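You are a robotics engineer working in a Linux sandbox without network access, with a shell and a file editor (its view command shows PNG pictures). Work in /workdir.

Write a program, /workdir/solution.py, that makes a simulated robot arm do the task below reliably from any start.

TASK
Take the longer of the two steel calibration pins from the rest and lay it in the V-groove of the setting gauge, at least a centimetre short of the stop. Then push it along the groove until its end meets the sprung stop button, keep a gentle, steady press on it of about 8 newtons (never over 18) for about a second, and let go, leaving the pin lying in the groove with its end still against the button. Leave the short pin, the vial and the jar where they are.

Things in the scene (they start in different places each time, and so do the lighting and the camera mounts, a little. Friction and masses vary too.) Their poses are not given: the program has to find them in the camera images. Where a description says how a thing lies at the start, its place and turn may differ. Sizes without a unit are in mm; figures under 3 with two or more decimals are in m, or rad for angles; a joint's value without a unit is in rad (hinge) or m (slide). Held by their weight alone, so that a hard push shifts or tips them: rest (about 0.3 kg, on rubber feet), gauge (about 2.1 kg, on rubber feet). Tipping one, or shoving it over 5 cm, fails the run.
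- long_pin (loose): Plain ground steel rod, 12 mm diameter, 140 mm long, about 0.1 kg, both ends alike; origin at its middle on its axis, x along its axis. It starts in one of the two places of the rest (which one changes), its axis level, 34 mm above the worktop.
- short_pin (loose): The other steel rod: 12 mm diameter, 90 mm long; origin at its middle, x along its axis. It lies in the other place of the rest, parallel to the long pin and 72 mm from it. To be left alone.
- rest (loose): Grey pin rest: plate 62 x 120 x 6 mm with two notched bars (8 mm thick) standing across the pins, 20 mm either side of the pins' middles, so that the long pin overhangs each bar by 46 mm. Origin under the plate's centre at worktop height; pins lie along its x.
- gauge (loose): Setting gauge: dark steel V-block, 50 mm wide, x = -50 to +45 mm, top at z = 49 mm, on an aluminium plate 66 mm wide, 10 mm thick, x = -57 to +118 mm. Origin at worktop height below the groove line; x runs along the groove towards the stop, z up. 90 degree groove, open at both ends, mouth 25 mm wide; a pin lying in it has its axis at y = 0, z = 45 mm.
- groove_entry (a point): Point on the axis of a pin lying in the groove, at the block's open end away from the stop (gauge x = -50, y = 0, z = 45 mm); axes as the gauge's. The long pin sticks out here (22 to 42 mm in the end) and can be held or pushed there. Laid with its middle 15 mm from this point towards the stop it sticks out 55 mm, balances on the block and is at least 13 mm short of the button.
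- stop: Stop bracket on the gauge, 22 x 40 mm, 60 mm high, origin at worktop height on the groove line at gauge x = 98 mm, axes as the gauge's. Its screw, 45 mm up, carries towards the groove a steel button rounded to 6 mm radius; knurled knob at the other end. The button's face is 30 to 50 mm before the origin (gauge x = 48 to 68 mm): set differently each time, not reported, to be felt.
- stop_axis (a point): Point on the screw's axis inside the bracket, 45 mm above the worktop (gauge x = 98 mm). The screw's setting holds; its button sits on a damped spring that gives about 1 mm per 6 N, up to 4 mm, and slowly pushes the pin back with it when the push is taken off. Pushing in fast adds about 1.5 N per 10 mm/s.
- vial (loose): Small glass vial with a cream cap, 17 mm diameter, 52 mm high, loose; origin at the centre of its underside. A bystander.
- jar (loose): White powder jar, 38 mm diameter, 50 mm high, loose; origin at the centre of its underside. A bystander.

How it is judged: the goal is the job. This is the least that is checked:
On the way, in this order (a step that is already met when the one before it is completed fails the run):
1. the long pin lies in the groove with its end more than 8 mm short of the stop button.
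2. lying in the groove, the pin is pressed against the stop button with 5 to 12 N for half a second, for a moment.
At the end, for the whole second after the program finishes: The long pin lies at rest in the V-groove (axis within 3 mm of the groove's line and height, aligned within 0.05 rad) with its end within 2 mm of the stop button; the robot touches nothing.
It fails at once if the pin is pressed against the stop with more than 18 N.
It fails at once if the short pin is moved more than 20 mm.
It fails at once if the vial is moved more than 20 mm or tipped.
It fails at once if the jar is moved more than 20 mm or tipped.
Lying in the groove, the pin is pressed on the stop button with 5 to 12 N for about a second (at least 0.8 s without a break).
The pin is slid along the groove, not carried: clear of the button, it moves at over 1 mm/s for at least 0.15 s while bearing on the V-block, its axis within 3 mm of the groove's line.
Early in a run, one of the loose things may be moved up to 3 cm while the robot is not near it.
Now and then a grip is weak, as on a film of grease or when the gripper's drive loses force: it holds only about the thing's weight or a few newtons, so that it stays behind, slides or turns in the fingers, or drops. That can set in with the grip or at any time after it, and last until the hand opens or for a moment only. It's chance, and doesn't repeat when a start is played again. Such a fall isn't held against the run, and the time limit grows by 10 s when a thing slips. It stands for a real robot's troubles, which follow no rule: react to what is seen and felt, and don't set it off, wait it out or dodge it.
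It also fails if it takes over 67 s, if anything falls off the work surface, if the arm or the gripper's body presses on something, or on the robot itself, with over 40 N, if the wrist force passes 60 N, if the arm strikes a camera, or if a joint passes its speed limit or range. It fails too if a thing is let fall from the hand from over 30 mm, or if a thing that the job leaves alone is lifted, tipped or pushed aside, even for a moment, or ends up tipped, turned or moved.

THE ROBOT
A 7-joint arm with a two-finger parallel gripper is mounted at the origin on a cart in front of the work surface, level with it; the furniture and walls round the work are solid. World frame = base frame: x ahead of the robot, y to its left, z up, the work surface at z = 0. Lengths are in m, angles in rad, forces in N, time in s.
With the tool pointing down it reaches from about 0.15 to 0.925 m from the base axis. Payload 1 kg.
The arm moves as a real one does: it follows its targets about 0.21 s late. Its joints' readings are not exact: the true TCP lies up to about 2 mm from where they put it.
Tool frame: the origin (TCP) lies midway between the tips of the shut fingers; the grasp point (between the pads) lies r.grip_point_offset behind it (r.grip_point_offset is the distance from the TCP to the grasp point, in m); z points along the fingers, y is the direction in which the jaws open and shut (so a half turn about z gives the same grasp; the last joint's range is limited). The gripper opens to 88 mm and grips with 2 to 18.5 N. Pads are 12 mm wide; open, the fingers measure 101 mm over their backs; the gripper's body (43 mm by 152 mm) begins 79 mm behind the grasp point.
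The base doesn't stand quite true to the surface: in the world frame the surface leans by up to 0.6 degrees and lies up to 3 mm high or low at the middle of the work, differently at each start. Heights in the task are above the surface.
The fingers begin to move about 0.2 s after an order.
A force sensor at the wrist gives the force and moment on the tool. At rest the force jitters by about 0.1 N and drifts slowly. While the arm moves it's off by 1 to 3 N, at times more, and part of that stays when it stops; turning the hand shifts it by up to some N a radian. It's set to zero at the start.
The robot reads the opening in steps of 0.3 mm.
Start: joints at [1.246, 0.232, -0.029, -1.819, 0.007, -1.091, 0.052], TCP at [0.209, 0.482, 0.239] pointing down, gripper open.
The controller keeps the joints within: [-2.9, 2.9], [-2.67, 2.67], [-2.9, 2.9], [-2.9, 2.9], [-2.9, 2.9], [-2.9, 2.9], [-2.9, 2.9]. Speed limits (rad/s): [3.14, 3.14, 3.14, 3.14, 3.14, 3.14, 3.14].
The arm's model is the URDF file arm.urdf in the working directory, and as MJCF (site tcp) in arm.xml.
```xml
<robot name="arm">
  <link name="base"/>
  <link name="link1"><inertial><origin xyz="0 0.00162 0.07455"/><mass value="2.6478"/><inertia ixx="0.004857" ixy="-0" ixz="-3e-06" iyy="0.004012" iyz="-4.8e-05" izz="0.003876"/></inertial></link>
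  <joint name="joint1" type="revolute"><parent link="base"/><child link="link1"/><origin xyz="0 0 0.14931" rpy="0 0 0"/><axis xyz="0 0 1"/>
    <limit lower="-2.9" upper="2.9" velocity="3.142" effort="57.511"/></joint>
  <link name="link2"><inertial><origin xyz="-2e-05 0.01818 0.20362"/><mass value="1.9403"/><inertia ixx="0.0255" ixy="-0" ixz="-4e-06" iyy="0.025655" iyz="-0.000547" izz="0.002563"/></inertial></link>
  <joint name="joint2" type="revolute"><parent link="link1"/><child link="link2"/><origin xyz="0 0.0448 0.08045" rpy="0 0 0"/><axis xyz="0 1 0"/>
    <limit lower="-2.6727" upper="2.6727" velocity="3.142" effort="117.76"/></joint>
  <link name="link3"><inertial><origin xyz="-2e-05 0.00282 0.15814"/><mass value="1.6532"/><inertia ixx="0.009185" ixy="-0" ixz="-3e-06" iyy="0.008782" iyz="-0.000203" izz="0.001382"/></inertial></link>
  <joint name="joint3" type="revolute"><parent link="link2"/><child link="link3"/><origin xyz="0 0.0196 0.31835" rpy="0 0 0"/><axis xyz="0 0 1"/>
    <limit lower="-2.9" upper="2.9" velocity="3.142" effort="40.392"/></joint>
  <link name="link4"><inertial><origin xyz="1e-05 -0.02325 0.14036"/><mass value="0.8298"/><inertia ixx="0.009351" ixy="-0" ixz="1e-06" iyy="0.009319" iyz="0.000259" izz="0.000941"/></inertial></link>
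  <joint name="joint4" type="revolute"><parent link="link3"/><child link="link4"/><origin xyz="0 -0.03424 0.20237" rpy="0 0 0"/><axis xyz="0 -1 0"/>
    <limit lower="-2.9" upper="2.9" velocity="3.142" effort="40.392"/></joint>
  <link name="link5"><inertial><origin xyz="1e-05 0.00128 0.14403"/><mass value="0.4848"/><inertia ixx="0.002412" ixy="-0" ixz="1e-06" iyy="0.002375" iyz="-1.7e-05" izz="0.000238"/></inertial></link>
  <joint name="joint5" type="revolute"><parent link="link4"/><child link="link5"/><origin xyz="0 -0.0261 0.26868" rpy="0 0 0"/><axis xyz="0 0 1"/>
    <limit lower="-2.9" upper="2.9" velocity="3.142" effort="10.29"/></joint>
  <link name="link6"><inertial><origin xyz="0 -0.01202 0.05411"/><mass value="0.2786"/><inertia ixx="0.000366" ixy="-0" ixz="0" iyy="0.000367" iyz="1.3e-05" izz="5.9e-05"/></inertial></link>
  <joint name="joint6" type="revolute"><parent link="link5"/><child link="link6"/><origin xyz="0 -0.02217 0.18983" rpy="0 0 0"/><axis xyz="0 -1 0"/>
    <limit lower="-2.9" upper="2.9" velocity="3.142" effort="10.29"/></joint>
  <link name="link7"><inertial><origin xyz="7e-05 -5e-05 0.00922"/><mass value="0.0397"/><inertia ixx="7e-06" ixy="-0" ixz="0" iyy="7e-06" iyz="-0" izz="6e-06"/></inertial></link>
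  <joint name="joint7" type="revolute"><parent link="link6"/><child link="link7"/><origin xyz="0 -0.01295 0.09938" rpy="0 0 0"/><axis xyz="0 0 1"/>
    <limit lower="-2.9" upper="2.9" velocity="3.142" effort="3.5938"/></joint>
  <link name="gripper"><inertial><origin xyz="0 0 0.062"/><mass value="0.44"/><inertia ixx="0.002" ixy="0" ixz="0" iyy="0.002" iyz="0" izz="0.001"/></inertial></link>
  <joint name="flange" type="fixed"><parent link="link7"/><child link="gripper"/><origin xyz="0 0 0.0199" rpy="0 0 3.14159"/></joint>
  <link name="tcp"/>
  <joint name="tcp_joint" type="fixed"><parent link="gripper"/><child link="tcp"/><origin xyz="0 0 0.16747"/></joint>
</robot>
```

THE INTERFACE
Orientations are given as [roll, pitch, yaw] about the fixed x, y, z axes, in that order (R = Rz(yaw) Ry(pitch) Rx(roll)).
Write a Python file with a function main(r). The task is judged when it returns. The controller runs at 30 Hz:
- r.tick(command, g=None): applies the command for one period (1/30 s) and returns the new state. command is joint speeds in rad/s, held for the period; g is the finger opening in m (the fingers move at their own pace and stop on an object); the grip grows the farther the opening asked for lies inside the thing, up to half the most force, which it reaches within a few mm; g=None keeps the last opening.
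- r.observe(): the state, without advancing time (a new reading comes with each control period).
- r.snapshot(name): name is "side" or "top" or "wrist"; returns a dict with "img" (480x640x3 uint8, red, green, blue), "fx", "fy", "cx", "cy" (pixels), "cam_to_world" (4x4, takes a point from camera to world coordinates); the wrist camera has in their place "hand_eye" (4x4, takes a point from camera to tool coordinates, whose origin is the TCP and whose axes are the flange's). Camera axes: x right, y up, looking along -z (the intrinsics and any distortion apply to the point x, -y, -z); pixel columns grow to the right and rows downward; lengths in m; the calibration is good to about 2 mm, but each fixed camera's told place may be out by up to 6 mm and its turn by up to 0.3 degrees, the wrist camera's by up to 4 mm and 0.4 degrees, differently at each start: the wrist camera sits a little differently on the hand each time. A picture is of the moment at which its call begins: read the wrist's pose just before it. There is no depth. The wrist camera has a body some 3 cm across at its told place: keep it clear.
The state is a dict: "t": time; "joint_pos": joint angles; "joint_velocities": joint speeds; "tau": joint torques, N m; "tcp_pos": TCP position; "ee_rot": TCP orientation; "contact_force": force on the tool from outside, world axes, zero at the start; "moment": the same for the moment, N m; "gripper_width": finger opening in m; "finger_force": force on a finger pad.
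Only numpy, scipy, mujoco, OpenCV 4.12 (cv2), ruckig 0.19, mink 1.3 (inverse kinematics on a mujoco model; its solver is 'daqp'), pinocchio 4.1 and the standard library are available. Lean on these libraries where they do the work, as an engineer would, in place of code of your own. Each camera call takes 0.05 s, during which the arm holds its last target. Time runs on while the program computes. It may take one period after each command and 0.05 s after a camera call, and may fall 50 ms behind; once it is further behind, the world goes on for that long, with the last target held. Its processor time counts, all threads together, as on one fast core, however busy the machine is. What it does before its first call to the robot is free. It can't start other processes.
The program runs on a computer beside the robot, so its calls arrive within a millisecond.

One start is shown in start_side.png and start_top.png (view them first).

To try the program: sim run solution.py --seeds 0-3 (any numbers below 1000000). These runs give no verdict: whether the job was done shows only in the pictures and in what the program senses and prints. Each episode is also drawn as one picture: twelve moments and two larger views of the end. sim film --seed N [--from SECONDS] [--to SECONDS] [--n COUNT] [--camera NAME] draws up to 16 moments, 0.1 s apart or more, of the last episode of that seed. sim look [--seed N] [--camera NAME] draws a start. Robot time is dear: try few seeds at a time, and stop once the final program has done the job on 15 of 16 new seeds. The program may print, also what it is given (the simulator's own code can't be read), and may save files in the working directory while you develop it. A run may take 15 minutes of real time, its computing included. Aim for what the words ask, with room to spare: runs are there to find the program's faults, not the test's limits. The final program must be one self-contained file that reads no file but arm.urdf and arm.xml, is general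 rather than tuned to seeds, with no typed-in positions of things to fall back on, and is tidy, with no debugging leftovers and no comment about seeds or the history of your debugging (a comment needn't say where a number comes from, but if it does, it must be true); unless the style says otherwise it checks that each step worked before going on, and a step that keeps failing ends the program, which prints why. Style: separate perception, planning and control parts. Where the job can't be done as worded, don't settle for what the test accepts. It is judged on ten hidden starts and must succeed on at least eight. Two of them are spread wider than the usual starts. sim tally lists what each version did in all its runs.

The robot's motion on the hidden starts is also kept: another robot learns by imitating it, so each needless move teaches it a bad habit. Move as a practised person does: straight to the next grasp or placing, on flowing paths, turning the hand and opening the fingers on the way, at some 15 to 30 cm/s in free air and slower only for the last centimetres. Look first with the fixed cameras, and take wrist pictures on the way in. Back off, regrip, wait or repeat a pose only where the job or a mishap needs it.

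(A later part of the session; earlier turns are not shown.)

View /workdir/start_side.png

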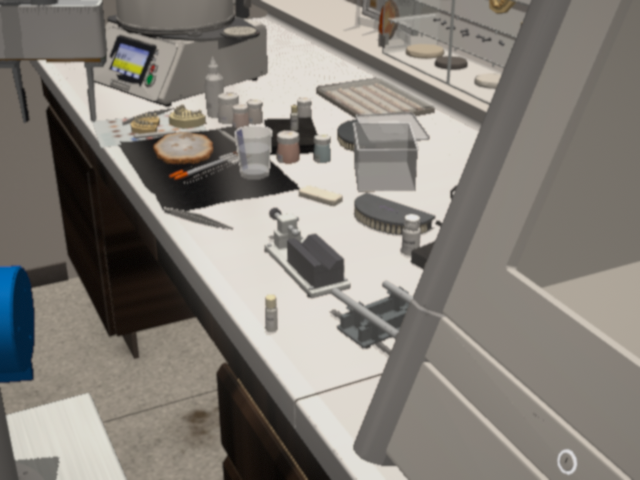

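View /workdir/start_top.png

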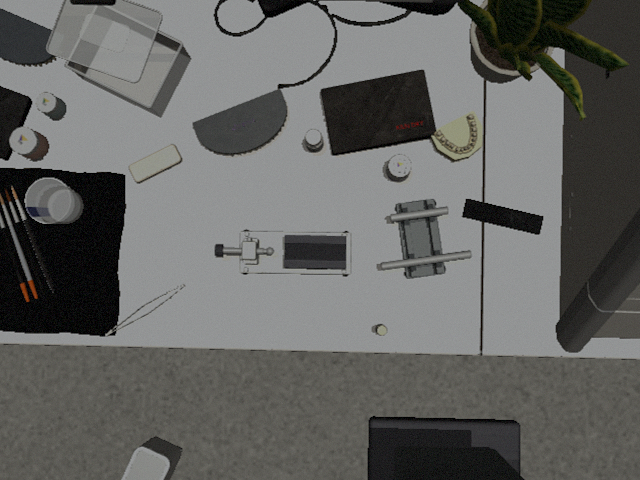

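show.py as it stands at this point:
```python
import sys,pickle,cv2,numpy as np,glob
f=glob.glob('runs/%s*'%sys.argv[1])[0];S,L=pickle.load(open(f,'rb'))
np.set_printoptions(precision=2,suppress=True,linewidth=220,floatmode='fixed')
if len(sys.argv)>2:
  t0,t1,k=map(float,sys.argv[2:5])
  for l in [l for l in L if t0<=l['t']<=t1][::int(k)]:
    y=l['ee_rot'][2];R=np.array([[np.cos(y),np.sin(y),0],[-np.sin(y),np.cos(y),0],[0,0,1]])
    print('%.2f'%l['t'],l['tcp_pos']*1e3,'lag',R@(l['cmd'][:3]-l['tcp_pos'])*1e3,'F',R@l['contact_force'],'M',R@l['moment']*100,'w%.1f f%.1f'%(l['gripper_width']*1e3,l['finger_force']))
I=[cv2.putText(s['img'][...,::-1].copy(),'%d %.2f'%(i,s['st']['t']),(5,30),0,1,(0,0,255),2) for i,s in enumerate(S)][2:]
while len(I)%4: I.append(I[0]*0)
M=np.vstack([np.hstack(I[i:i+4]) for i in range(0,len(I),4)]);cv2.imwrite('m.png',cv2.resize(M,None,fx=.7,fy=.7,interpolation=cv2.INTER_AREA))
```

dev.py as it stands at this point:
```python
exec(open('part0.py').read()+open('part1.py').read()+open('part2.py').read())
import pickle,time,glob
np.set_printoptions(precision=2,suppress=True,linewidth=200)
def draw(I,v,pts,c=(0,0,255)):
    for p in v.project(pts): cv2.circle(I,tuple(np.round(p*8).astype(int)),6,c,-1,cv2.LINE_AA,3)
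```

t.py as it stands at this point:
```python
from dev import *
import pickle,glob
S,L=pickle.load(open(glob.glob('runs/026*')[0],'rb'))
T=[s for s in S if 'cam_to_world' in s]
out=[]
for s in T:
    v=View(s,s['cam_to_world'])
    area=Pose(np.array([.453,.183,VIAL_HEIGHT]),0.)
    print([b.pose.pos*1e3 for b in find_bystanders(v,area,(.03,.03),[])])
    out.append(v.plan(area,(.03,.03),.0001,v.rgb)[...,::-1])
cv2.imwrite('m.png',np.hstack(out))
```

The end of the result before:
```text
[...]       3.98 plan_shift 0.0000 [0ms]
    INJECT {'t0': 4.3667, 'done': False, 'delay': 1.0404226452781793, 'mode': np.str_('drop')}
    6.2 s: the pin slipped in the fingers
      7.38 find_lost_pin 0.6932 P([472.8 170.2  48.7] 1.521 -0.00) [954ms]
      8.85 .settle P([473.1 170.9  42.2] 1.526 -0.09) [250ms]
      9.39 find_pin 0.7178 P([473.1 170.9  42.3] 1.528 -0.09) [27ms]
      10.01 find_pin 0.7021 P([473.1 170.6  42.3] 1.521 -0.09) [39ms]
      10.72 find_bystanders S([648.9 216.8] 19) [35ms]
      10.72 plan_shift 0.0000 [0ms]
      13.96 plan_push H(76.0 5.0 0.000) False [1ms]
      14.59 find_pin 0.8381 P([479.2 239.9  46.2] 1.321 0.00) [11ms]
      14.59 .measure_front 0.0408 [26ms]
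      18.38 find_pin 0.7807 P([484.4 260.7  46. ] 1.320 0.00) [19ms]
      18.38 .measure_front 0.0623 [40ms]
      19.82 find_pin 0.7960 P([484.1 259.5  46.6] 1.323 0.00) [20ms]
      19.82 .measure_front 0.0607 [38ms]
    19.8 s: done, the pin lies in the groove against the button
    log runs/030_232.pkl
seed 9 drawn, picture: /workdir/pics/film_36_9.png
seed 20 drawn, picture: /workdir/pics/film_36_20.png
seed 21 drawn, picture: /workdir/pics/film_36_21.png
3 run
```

```bash
cd /workdir; python3 show.py 031 9.5 19.5 5 | cut -c1-150; python3 show.py 032 11.5 15.5 5| cut -c1-150; python3 show.py 031
```

View /workdir/m.png

```text
9.51 [570.07  93.69  81.17] lag [ -2.05  -5.52 -13.50] F [-0.71  1.41  0.10] M [ 1.43  0.88 -2.11] w29.9 f0.0
9.72 [575.85  91.47  68.06] lag [-0.84 -2.66 -5.92] F [-0.82  1.41  0.08] M [ 1.37  0.75 -1.68] w29.9 f0.0
9.89 [578.37  90.83  63.22] lag [ -0.20  -0.15 -10.12] F [-0.81  1.29  0.15] M [ 1.68  0.84 -2.02] w29.9 f0.0
10.06 [580.16  90.98  55.83] lag [ -0.35   1.62 -14.39] F [-0.78  1.22  0.14] M [ 0.61  0.34 -2.30] w29.9 f0.0
10.22 [579.24  90.78  44.28] lag [ -0.14   0.69 -14.51] F [-0.83  1.11  0.04] M [ 1.16  0.52 -1.72] w29.9 f0.0
10.39 [578.99  90.64  32.60] lag [ -0.01   0.43 -14.50] F [-1.19  1.35  0.46] M [ 0.77  0.89 -2.99] w29.9 f0.0
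10.56 [578.92  90.57  20.95] lag [  0.06   0.34 -13.12] F [-0.56  1.15  0.00] M [ 0.74  0.36 -1.67] w29.9 f0.0
10.72 [578.60  90.54  11.40] lag [ 0.10  0.01 -4.40] F [-0.71  1.41  0.00] M [ 1.39  0.92 -1.93] w29.9 f0.0
10.89 [578.87  90.56   8.26] lag [ 0.07  0.29 -3.11] F [-0.60  1.50  0.06] M [ 0.75  0.94 -2.64] w29.9 f0.0
11.06 [579.02  90.62   6.20] lag [ 0.01  0.43 -3.56] F [-0.73  1.60 -0.03] M [ 1.71  1.04 -2.57] w29.9 f0.0
11.22 [578.90  90.66   3.66] lag [-0.03  0.32 -2.66] F [-0.53  1.43  0.29] M [ 1.25  0.46 -2.11] w29.9 f0.0
11.39 [578.90  90.65   2.59] lag [-0.02  0.31 -0.31] F [-0.66  3.24  4.78] M [28.02  0.41 -2.17] w29.9 f2.3
11.61 [579.58  90.75   2.63] lag [-0.12  0.99  1.47] F [-0.76 -0.06  1.94] M [-29.61   4.47  -2.11] w26.1 f1.0
11.78 [578.41  90.92   2.72] lag [-0.28 -0.18  1.37] F [-0.52  1.07 -0.47] M [-3.51  1.91 -3.07] w11.6 f9.3
11.94 [578.11  90.73   3.46] lag [-0.04 -0.48  6.41] F [-0.44  1.37 -1.00] M [ 0.04 -0.69 -2.47] w11.6 f9.3
12.11 [576.85  90.31   9.56] lag [ 0.45 -1.74 19.54] F [-0.41  1.22 -1.32] M [ 0.75  0.28 -2.77] w11.6 f9.2
12.32 [578.47  90.44  32.40] lag [ 0.38 -0.11 20.70] F [-0.80  1.46 -1.17] M [ 1.47  5.45 -2.90] w11.6 f9.2
12.49 [578.78  90.74  50.21] lag [ 1.46  1.06 18.29] F [-0.60  1.77 -1.65] M [ 1.62  4.10 -1.92] w11.6 f9.2
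12.71 [577.85  96.01  65.96] lag [ 5.89  0.94 -1.20] F [-0.85  1.33 -1.51] M [ 2.33  4.27 -1.86] w11.6 f9.2
12.93 [577.86  98.89  65.37] lag [-4.30  0.01 -3.65] F [-0.51  1.39 -1.03] M [ 1.53  3.70 -2.12] w11.6 f9.2
13.09 [578.87  94.86  63.55] lag [-4.04  0.64 -3.16] F [-0.30  1.44 -0.94] M [ 1.68  4.49 -1.77] w11.6 f9.2
13.26 [579.05  90.98  60.63] lag [ -0.35   0.76 -11.02] F [-0.67  1.28 -0.57] M [ 0.93  5.40 -1.97] w11.6 f9.2
13.43 [578.72  90.49  51.67] lag [  0.15   0.37 -13.73] F [-1.25  1.32 -0.65] M [ 0.64  4.77 -1.37] w11.6 f9.2
13.59 [578.58  90.50  40.46] lag [  0.13   0.15 -14.19] F [-0.38  1.39 -0.93] M [ 1.47  4.84 -2.61] w11.6 f9.2
13.76 [578.68  90.51  28.99] lag [  0.13   0.17 -14.38] F [-0.98  1.37 -0.96] M [ 1.00  4.38 -2.28] w11.6 f9.2
13.93 [578.68  90.51  17.72] lag [ 0.13  0.09 -8.62] F [-0.76  1.43 -1.52] M [ 1.01  4.57 -2.29] w11.6 f9.2
14.09 [578.64  90.53  11.47] lag [ 0.11  0.06 -2.73] F [-0.43  1.38 -1.12] M [ 2.33  1.48 -1.63] w11.6 f9.2
14.26 [579.10  90.58   9.69] lag [ 0.05  0.52 -3.44] F [-0.46  1.52 -0.67] M [ 2.90  1.30 -1.46] w11.6 f9.2
14.43 [579.11  90.60   7.41] lag [ 0.03  0.53 -3.66] F [-0.60  1.14 -0.34] M [ 1.69  0.31 -1.47] w11.6 f9.2
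14.59 [579.02  90.60   5.00] lag [ 0.03  0.44 -1.90] F [-0.82  1.23 -0.35] M [ 1.38 -1.24 -2.88] w11.6 f9.2
14.76 [578.99  90.60   3.92] lag [ 0.04  0.40 -0.82] F [-0.82  1.20 -0.00] M [-0.20 -1.45 -1.76] w11.6 f9.2
14.93 [578.95  90.64   3.67] lag [-0.00  0.37 -0.57] F [-0.55  1.36 -0.01] M [ 0.88  0.54 -1.74] w13.7 f0.0
15.09 [578.91  90.77   3.61] lag [-0.13  0.32 -0.51] F [-0.46  1.33  0.10] M [ 0.97 -0.06 -2.08] w20.6 f0.0
15.31 [578.84  90.74   3.54] lag [ 0.17  0.22 -0.75] F [-0.52  1.19  0.01] M [ 0.99  0.81 -2.09] w20.9 f0.0
15.53 [578.90  90.86   3.10] lag [ 0.37  0.24 -0.65] F [-0.52  1.33  0.06] M [ 1.39  0.48 -1.29] w27.6 f0.0
15.69 [578.94  91.25   2.90] lag [-0.02  0.28 -0.45] F [-0.58  1.27  0.35] M [ 2.38  1.25 -2.69] w11.6 f9.3
15.86 [578.94  91.24   2.90] lag [-0.01  0.27 -0.05] F [-0.55  1.43  0.16] M [ 1.11  2.22 -2.50] w11.6 f9.3
16.02 [578.42  91.17   3.05] lag [ 0.06 -0.24 12.41] F [-0.50  1.21 -0.95] M [ 0.17  0.07 -3.48] w11.6 f4.2
16.19 [576.97  91.47  12.68] lag [-0.23 -1.69 22.77] F [-0.26  1.18 -1.69] M [ 0.94  0.30 -0.96] w9.5 f8.2
16.41 [579.02  91.02  37.04] lag [ 0.24  0.89 -0.56] F [-1.33  1.12 -0.47] M [ 2.15  1.52 -2.77] w8.3 f8.0
16.57 [580.27  91.42  37.71] lag [ -0.14   2.49 -10.67] F [-0.70  0.99 -0.69] M [ 1.56  1.41 -1.84] w8.0 f7.8
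16.79 [578.23  91.34  29.17] lag [-0.06  0.35 -2.52] F [-0.49  1.26 -0.78] M [ 0.96  2.27 -2.57] w8.0 f7.6
16.96 [578.56  91.38  26.90] lag [-0.12  0.34 -9.64] F [-1.02  1.07 -0.68] M [ 1.11  0.94 -1.85] w8.0 f7.6
17.12 [578.70  91.23  19.14] lag [  0.01   0.14 -11.29] F [-0.86  1.54 -0.37] M [ 0.97  1.84 -2.75] w8.0 f7.4
17.29 [578.48  91.13  10.91] lag [ 0.11 -0.18 -3.51] F [-0.96  1.39 -0.56] M [ 0.52  0.73 -2.69] w7.7 f7.0
17.46 [579.45  91.12  10.36] lag [0.11 0.79 0.73] F [-0.76  4.24  9.02] M [58.84  1.92 -1.44] w7.5 f10.1
17.62 [579.40  91.29  10.11] lag [-0.06  0.74  1.90] F [-0.54  0.85 -0.13] M [-1.48  0.71 -1.90] w17.5 f0.0
17.79 [578.32  91.61  10.43] lag [-0.38 -0.34  1.57] F [-0.62  1.30 -0.01] M [ 1.31  0.20 -1.93] w20.9 f0.0
18.01 [578.29  91.09  11.61] lag [ 0.03 -0.31 -0.46] F [-0.55  1.23 -0.15] M [ 1.56  0.52 -2.23] w20.9 f0.0
18.18 [578.48  91.13  11.69] lag [-0.22 -0.03 -3.04] F [-0.60  1.43 -0.09] M [ 1.34  0.61 -1.99] w26.6 f0.0
18.34 [579.60  90.99  10.96] lag [-0.31  1.18 -4.81] F [-0.54  1.17 -0.17] M [ 1.80 -0.02 -2.28] w29.9 f0.0
18.51 [579.35  90.66   7.92] lag [-0.19  1.02 -4.27] F [-0.69  1.43  0.07] M [ 1.12  0.78 -1.85] w29.9 f0.0
18.68 [578.78  90.55   4.88] lag [-0.22  0.52 -2.43] F [-0.64  1.29  0.00] M [ 0.20  0.47 -2.71] w29.9 f0.0
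18.84 [578.57  90.30   3.35] lag [ 0.03  0.31 -0.90] F [-0.51  1.24  0.14] M [ 0.91  0.47 -2.35] w29.9 f0.0
19.06 [578.58  90.26   2.99] lag [ 0.07  0.33 -0.53] F [-0.42  1.19 -0.14] M [ 1.48  0.35 -1.21] w26.1 f0.0
19.23 [578.62  90.29   2.95] lag [ 0.04  0.37 -0.49] F [-0.37  1.11  0.09] M [ 1.13  0.95 -2.51] w11.6 f9.3
19.39 [578.62  90.29   2.94] lag [0.03 0.36 5.28] F [-0.57  1.16  0.00] M [ 1.88  2.15 -2.69] w11.6 f9.3
11.50 [525.81 264.72   2.36] lag [-0.02  0.16 -2.27] F [0.41 0.06 0.04] M [ 0.17 -0.71 -0.55] w29.9 f0.0
11.72 [525.74 264.67   0.45] lag [ 0.03  0.09 -0.37] F [ 0.57  0.02 -0.26] M [-0.14 -0.76 -0.64] w29.9 f0.0
11.88 [525.79 264.68   0.23] lag [ 0.02  0.14 -0.14] F [ 0.70  0.16 -0.25] M [ 0.09 -1.43 -0.93] w21.2 f0.0
12.05 [525.76 264.66   0.20] lag [ 0.05  0.11 -0.06] F [ 0.54  0.13 -0.12] M [ 0.34 -0.24 -1.12] w11.6 f9.3
12.22 [525.74 264.66   0.14] lag [0.12 0.09 9.11] F [ 0.39 -0.17  0.33] M [-1.86  1.95 -1.61] w11.6 f9.3
12.38 [524.53 264.29   7.13] lag [ 0.55 -1.12 21.96] F [ 1.28 -0.45 -1.62] M [-3.19 -2.82 -0.62] w11.6 f9.2
12.60 [524.59 265.43  30.84] lag [-0.63 -0.53  9.91] F [ 1.08 -0.04 -1.55] M [ 0.16  1.46 -0.66] w11.6 f9.2
12.77 [526.54 264.25  36.29] lag [  0.47   2.05 -11.91] F [ 0.27  0.04 -1.60] M [ 2.17  4.46 -0.66] w11.6 f9.2
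12.98 [525.59 263.41  26.70] lag [ 1.30  1.06 -2.37] F [ 0.64  0.16 -1.27] M [ 0.73  3.76 -1.27] w11.6 f9.2
13.15 [525.44 263.88  24.58] lag [ 0.82  0.45 -7.65] F [ 0.55  0.30 -1.10] M [-0.26  2.74 -0.97] w11.6 f9.2
13.32 [525.52 264.53  18.08] lag [  0.17   0.09 -11.81] F [ 0.33  0.01 -1.03] M [ 0.34  3.57 -1.25] w11.6 f9.2
13.48 [524.78 265.34   9.05] lag [-0.65 -0.86 -3.96] F [ 1.12  0.23 -1.67] M [ 0.84  1.05 -1.64] w11.6 f9.2
13.65 [525.28 265.53   5.89] lag [-0.83 -0.36 -2.66] F [ 0.76 -0.04 -1.05] M [ 1.48 -0.88 -0.22] w11.6 f9.2
13.82 [525.75 265.18   3.93] lag [-0.49  0.11 -3.20] F [ 0.81  0.20 -0.86] M [ 2.58 -3.68  0.79] w11.6 f9.2
13.98 [525.95 265.01   2.16] lag [-0.31  0.30 -2.83] F [0.20 1.89 6.49] M [34.83  6.69 -1.15] w11.6 f9.2
14.15 [526.42 265.09   2.06] lag [-0.39  0.77  1.68] F [0.29 2.24 8.04] M [38.53  6.72 -1.67] w11.6 f9.2
14.32 [525.61 264.84   1.81] lag [-0.14 -0.04  1.94] F [ 0.82  0.01 -0.17] M [-0.15 -0.87 -0.65] w20.6 f0.0
14.53 [525.28 264.84   2.69] lag [-0.10 -0.41  1.00] F [ 0.64 -0.15 -0.16] M [-0.09 -1.31 -1.09] w20.9 f0.0
14.70 [525.50 264.42   3.04] lag [ 0.86 -0.67 -1.65] F [ 0.59 -0.15 -0.07] M [-0.76 -0.87 -0.22] w20.9 f0.0
14.87 [525.96 264.61   2.68] lag [ 0.95 -0.46 -2.23] F [ 0.64 -0.08  0.12] M [ 0.18 -0.31 -0.79] w29.7 f0.0
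15.03 [526.51 264.75   1.32] lag [ 0.82  0.09 -0.87] F [ 0.76 -0.16 -0.11] M [ 0.32 -1.04 -0.76] w29.9 f0.0
15.25 [526.73 264.80   0.70] lag [ 0.77  0.31 -0.25] F [ 0.69 -0.06 -0.08] M [ 0.13 -1.01 -0.56] w29.4 f0.0
15.42 [526.73 264.77   0.58] lag [ 0.80  0.31 -0.13] F [0.65 0.09 0.12] M [ 0.45 -0.17 -1.43] w11.6 f9.2
```

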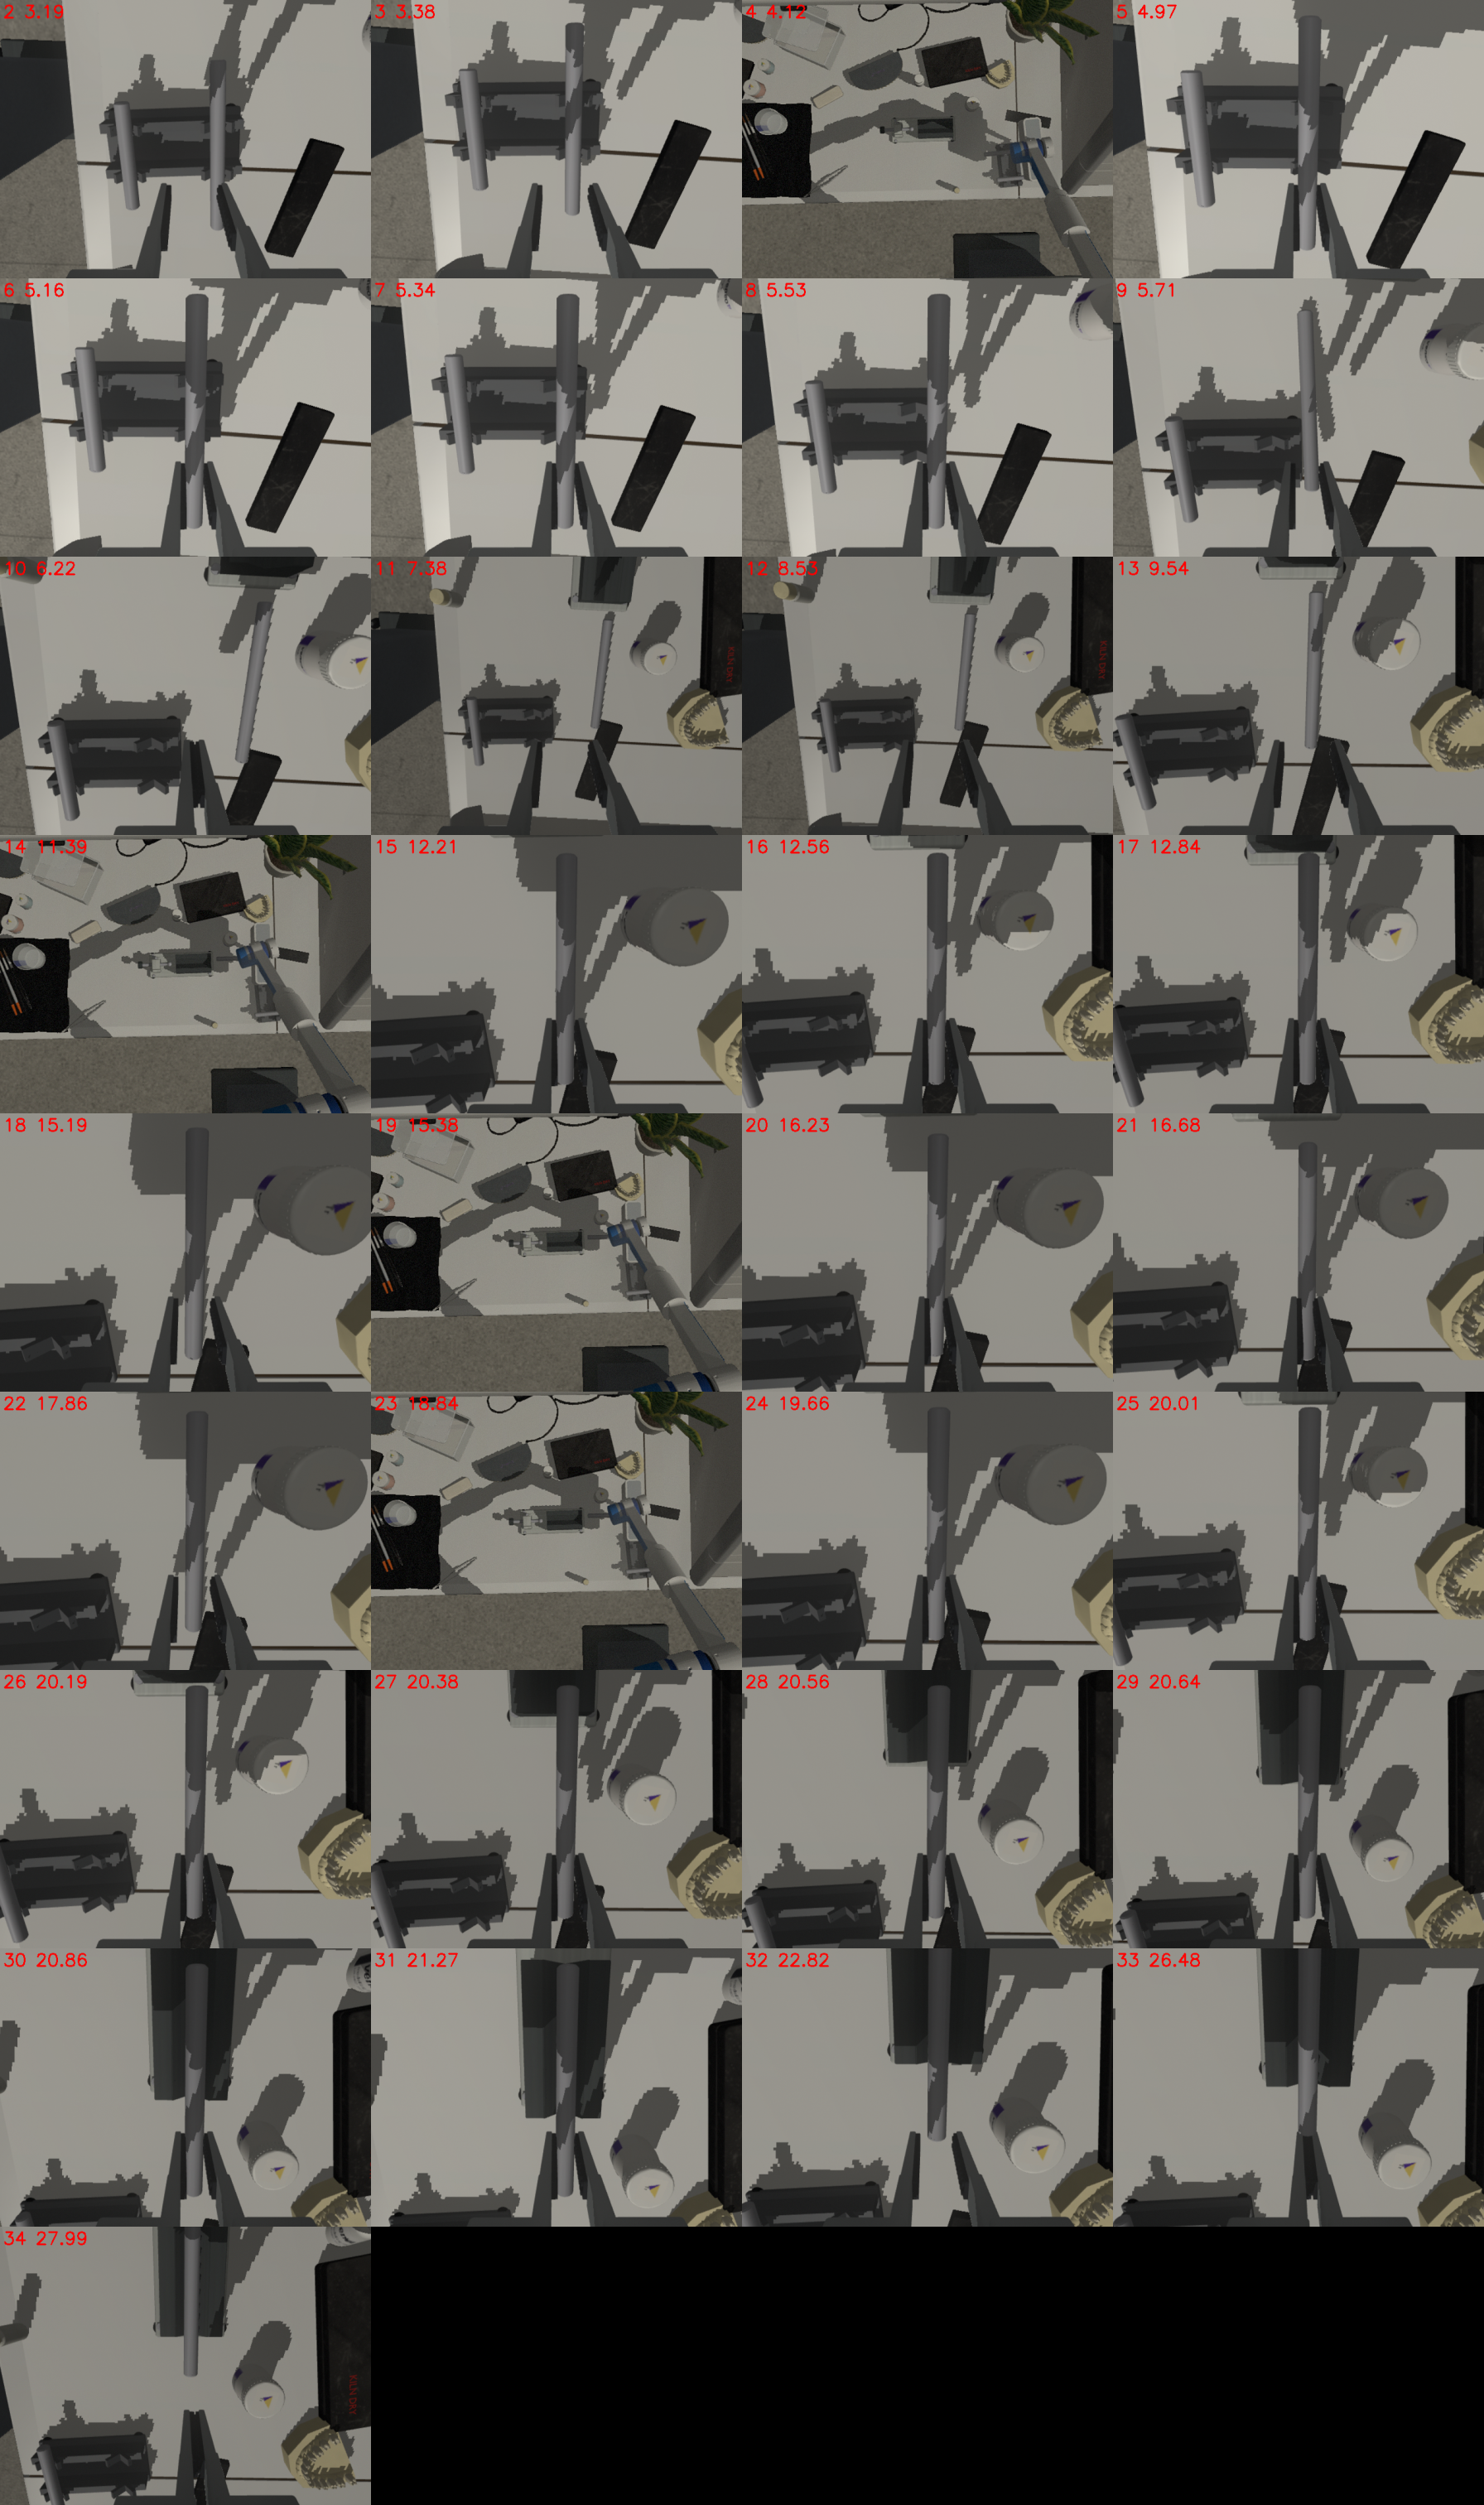

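```bash
cd /workdir; cat log.py; cat > t.py <<'EOF'
from dev import *
def load(n):
    S,L=pickle.load(open(glob.glob('runs/%s*'%n)[0],'rb'))
    he=calibrate_wrist_camera(S[0],S[0]['st']['gripper_width'])[1]
    for s in S[2:]:
        if 'hand_eye' in s:
            st=s['st'];T=np.eye(4);T[:3,:3]=Rotation.from_euler('xyz',st['ee_rot']).as_matrix();T[:3,3]=st['tcp_pos']
            yield st,View(s,T@he),Pose(np.array(st['tcp_pos']),st['ee_rot'][2],st['ee_rot'][1])
if __name__=='__main__':
  for n in('031','032'):
    for st,v,hand in load(n):
        if 12<st['t']<21 and st['finger_force']>1:
            print(n,'%.2f'%st['t'],'dip %.2f'%hand.dip,[np.round(find_held_pin(v,hand,Hold(.033,d*MM)),2) for d in(3,4.5,6,7.5)])
EOF
python3 t.py
```

```text
import pickle as _pk
class _R:
    def __init__(s,r): s.r=r; s.L=[]; s.S=[]; s.grip_point_offset=r.grip_point_offset
    def tick(s,c,g=None):
        o=s.r.tick(c,g); s.L.append(dict(o,g=g,cmd=list(_A[0].motion.current_position))); return o
    def observe(s): return s.r.observe()
    def snapshot(s,n):
        o=s.r.observe(); x=s.r.snapshot(n); s.S.append(dict(x,name=n,st=o)); return x
_A=[];_init=Arm.__init__
def _i(self,r): _A.append(self); _init(self,r)
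Arm.__init__=_i
_main=main
def main(r):
    import os
    R=_R(r)
    try: _main(R)
    finally:
        import cv2 as c
        g=c.resize(c.cvtColor([x for x in R.S if x['name']=='top'][0]['img'],c.COLOR_RGB2GRAY),(80,60),interpolation=c.INTER_AREA)
        k=len(os.listdir('runs'))
        f='runs/%03d_%d.pkl'%(k,int(g.sum())%1000); print('log',f); _pk.dump((R.S,R.L),open(f,'wb'))
031 12.21 dip 0.00 [array([0.65, 0.07]), array([0.7 , 0.09]), array([0.69, 0.09]), array([0.64, 0.11])]
031 12.56 dip 0.00 [array([0.66, 0.07]), array([0.69, 0.09]), array([0.73, 0.08]), array([0.67, 0.1 ])]
031 12.84 dip -0.00 [array([0.64, 0.08]), array([0.73, 0.1 ]), array([0.73, 0.06]), array([0.63, 0.11])]
031 16.23 dip -0.00 [array([0.63, 0.12]), array([0.62, 0.13]), array([0.58, 0.14]), array([0.57, 0.15])]
031 16.68 dip 0.00 [array([0.74, 0.28]), array([0.7 , 0.29]), array([0.66, 0.29]), array([0.63, 0.3 ])]
031 19.66 dip -0.00 [array([ 0.63, -0.02]), array([0.67, 0.  ]), array([0.75, 0.02]), array([0.66, 0.04])]
031 20.01 dip 0.00 [array([ 0.65, -0.01]), array([0.68, 0.  ]), array([0.79, 0.03]), array([0.66, 0.04])]
031 20.19 dip 0.00 [array([ 0.64, -0.01]), array([0.66, 0.01]), array([0.78, 0.03]), array([0.65, 0.04])]
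031 20.38 dip -0.00 [array([ 0.63, -0.01]), array([0.66, 0.01]), array([0.77, 0.03]), array([0.65, 0.04])]
031 20.56 dip -0.00 [array([ 0.64, -0.01]), array([0.66, 0.01]), array([0.76, 0.02]), array([0.66, 0.04])]
031 20.64 dip -0.00 [array([ 0.65, -0.01]), array([0.67, 0.01]), array([0.78, 0.02]), array([0.66, 0.04])]
031 20.86 dip -0.00 [array([ 0.64, -0.01]), array([0.68, 0.07]), array([0.79, 0.02]), array([0.65, 0.04])]
032 12.45 dip 0.03 [array([0.65, 0.02]), array([0.64, 0.08]), array([0.71, 0.09]), array([0.65, 0.06])]
032 12.90 dip 0.03 [array([0.62, 0.01]), array([0.64, 0.03]), array([0.68, 0.08]), array([0.61, 0.05])]
032 15.88 dip 0.03 [array([ 0.63, -0.01]), array([0.65, 0.01]), array([0.64, 0.03]), array([0.72, 0.05])]
032 16.20 dip 0.01 [array([ 0.58, -0.02]), array([0.59, 0.01]), array([0.61, 0.03]), array([0.69, 0.05])]
032 16.38 dip 0.01 [array([ 0.54, -0.03]), array([ 0.57, -0.  ]), array([0.6 , 0.11]), array([0.61, 0.04])]
032 16.50 dip 0.00 [array([ 0.57, -0.01]), array([0.59, 0.01]), array([0.58, 0.02]), array([0.61, 0.04])]
032 16.78 dip 0.00 [array([0.55, 0.04]), array([0.57, 0.16]), array([0.66, 0.11]), array([0.63, 0.06])]
032 17.23 dip 0.00 [array([0.58, 0.04]), array([0.6 , 0.16]), array([0.68, 0.11]), array([0.63, 0.06])]
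```

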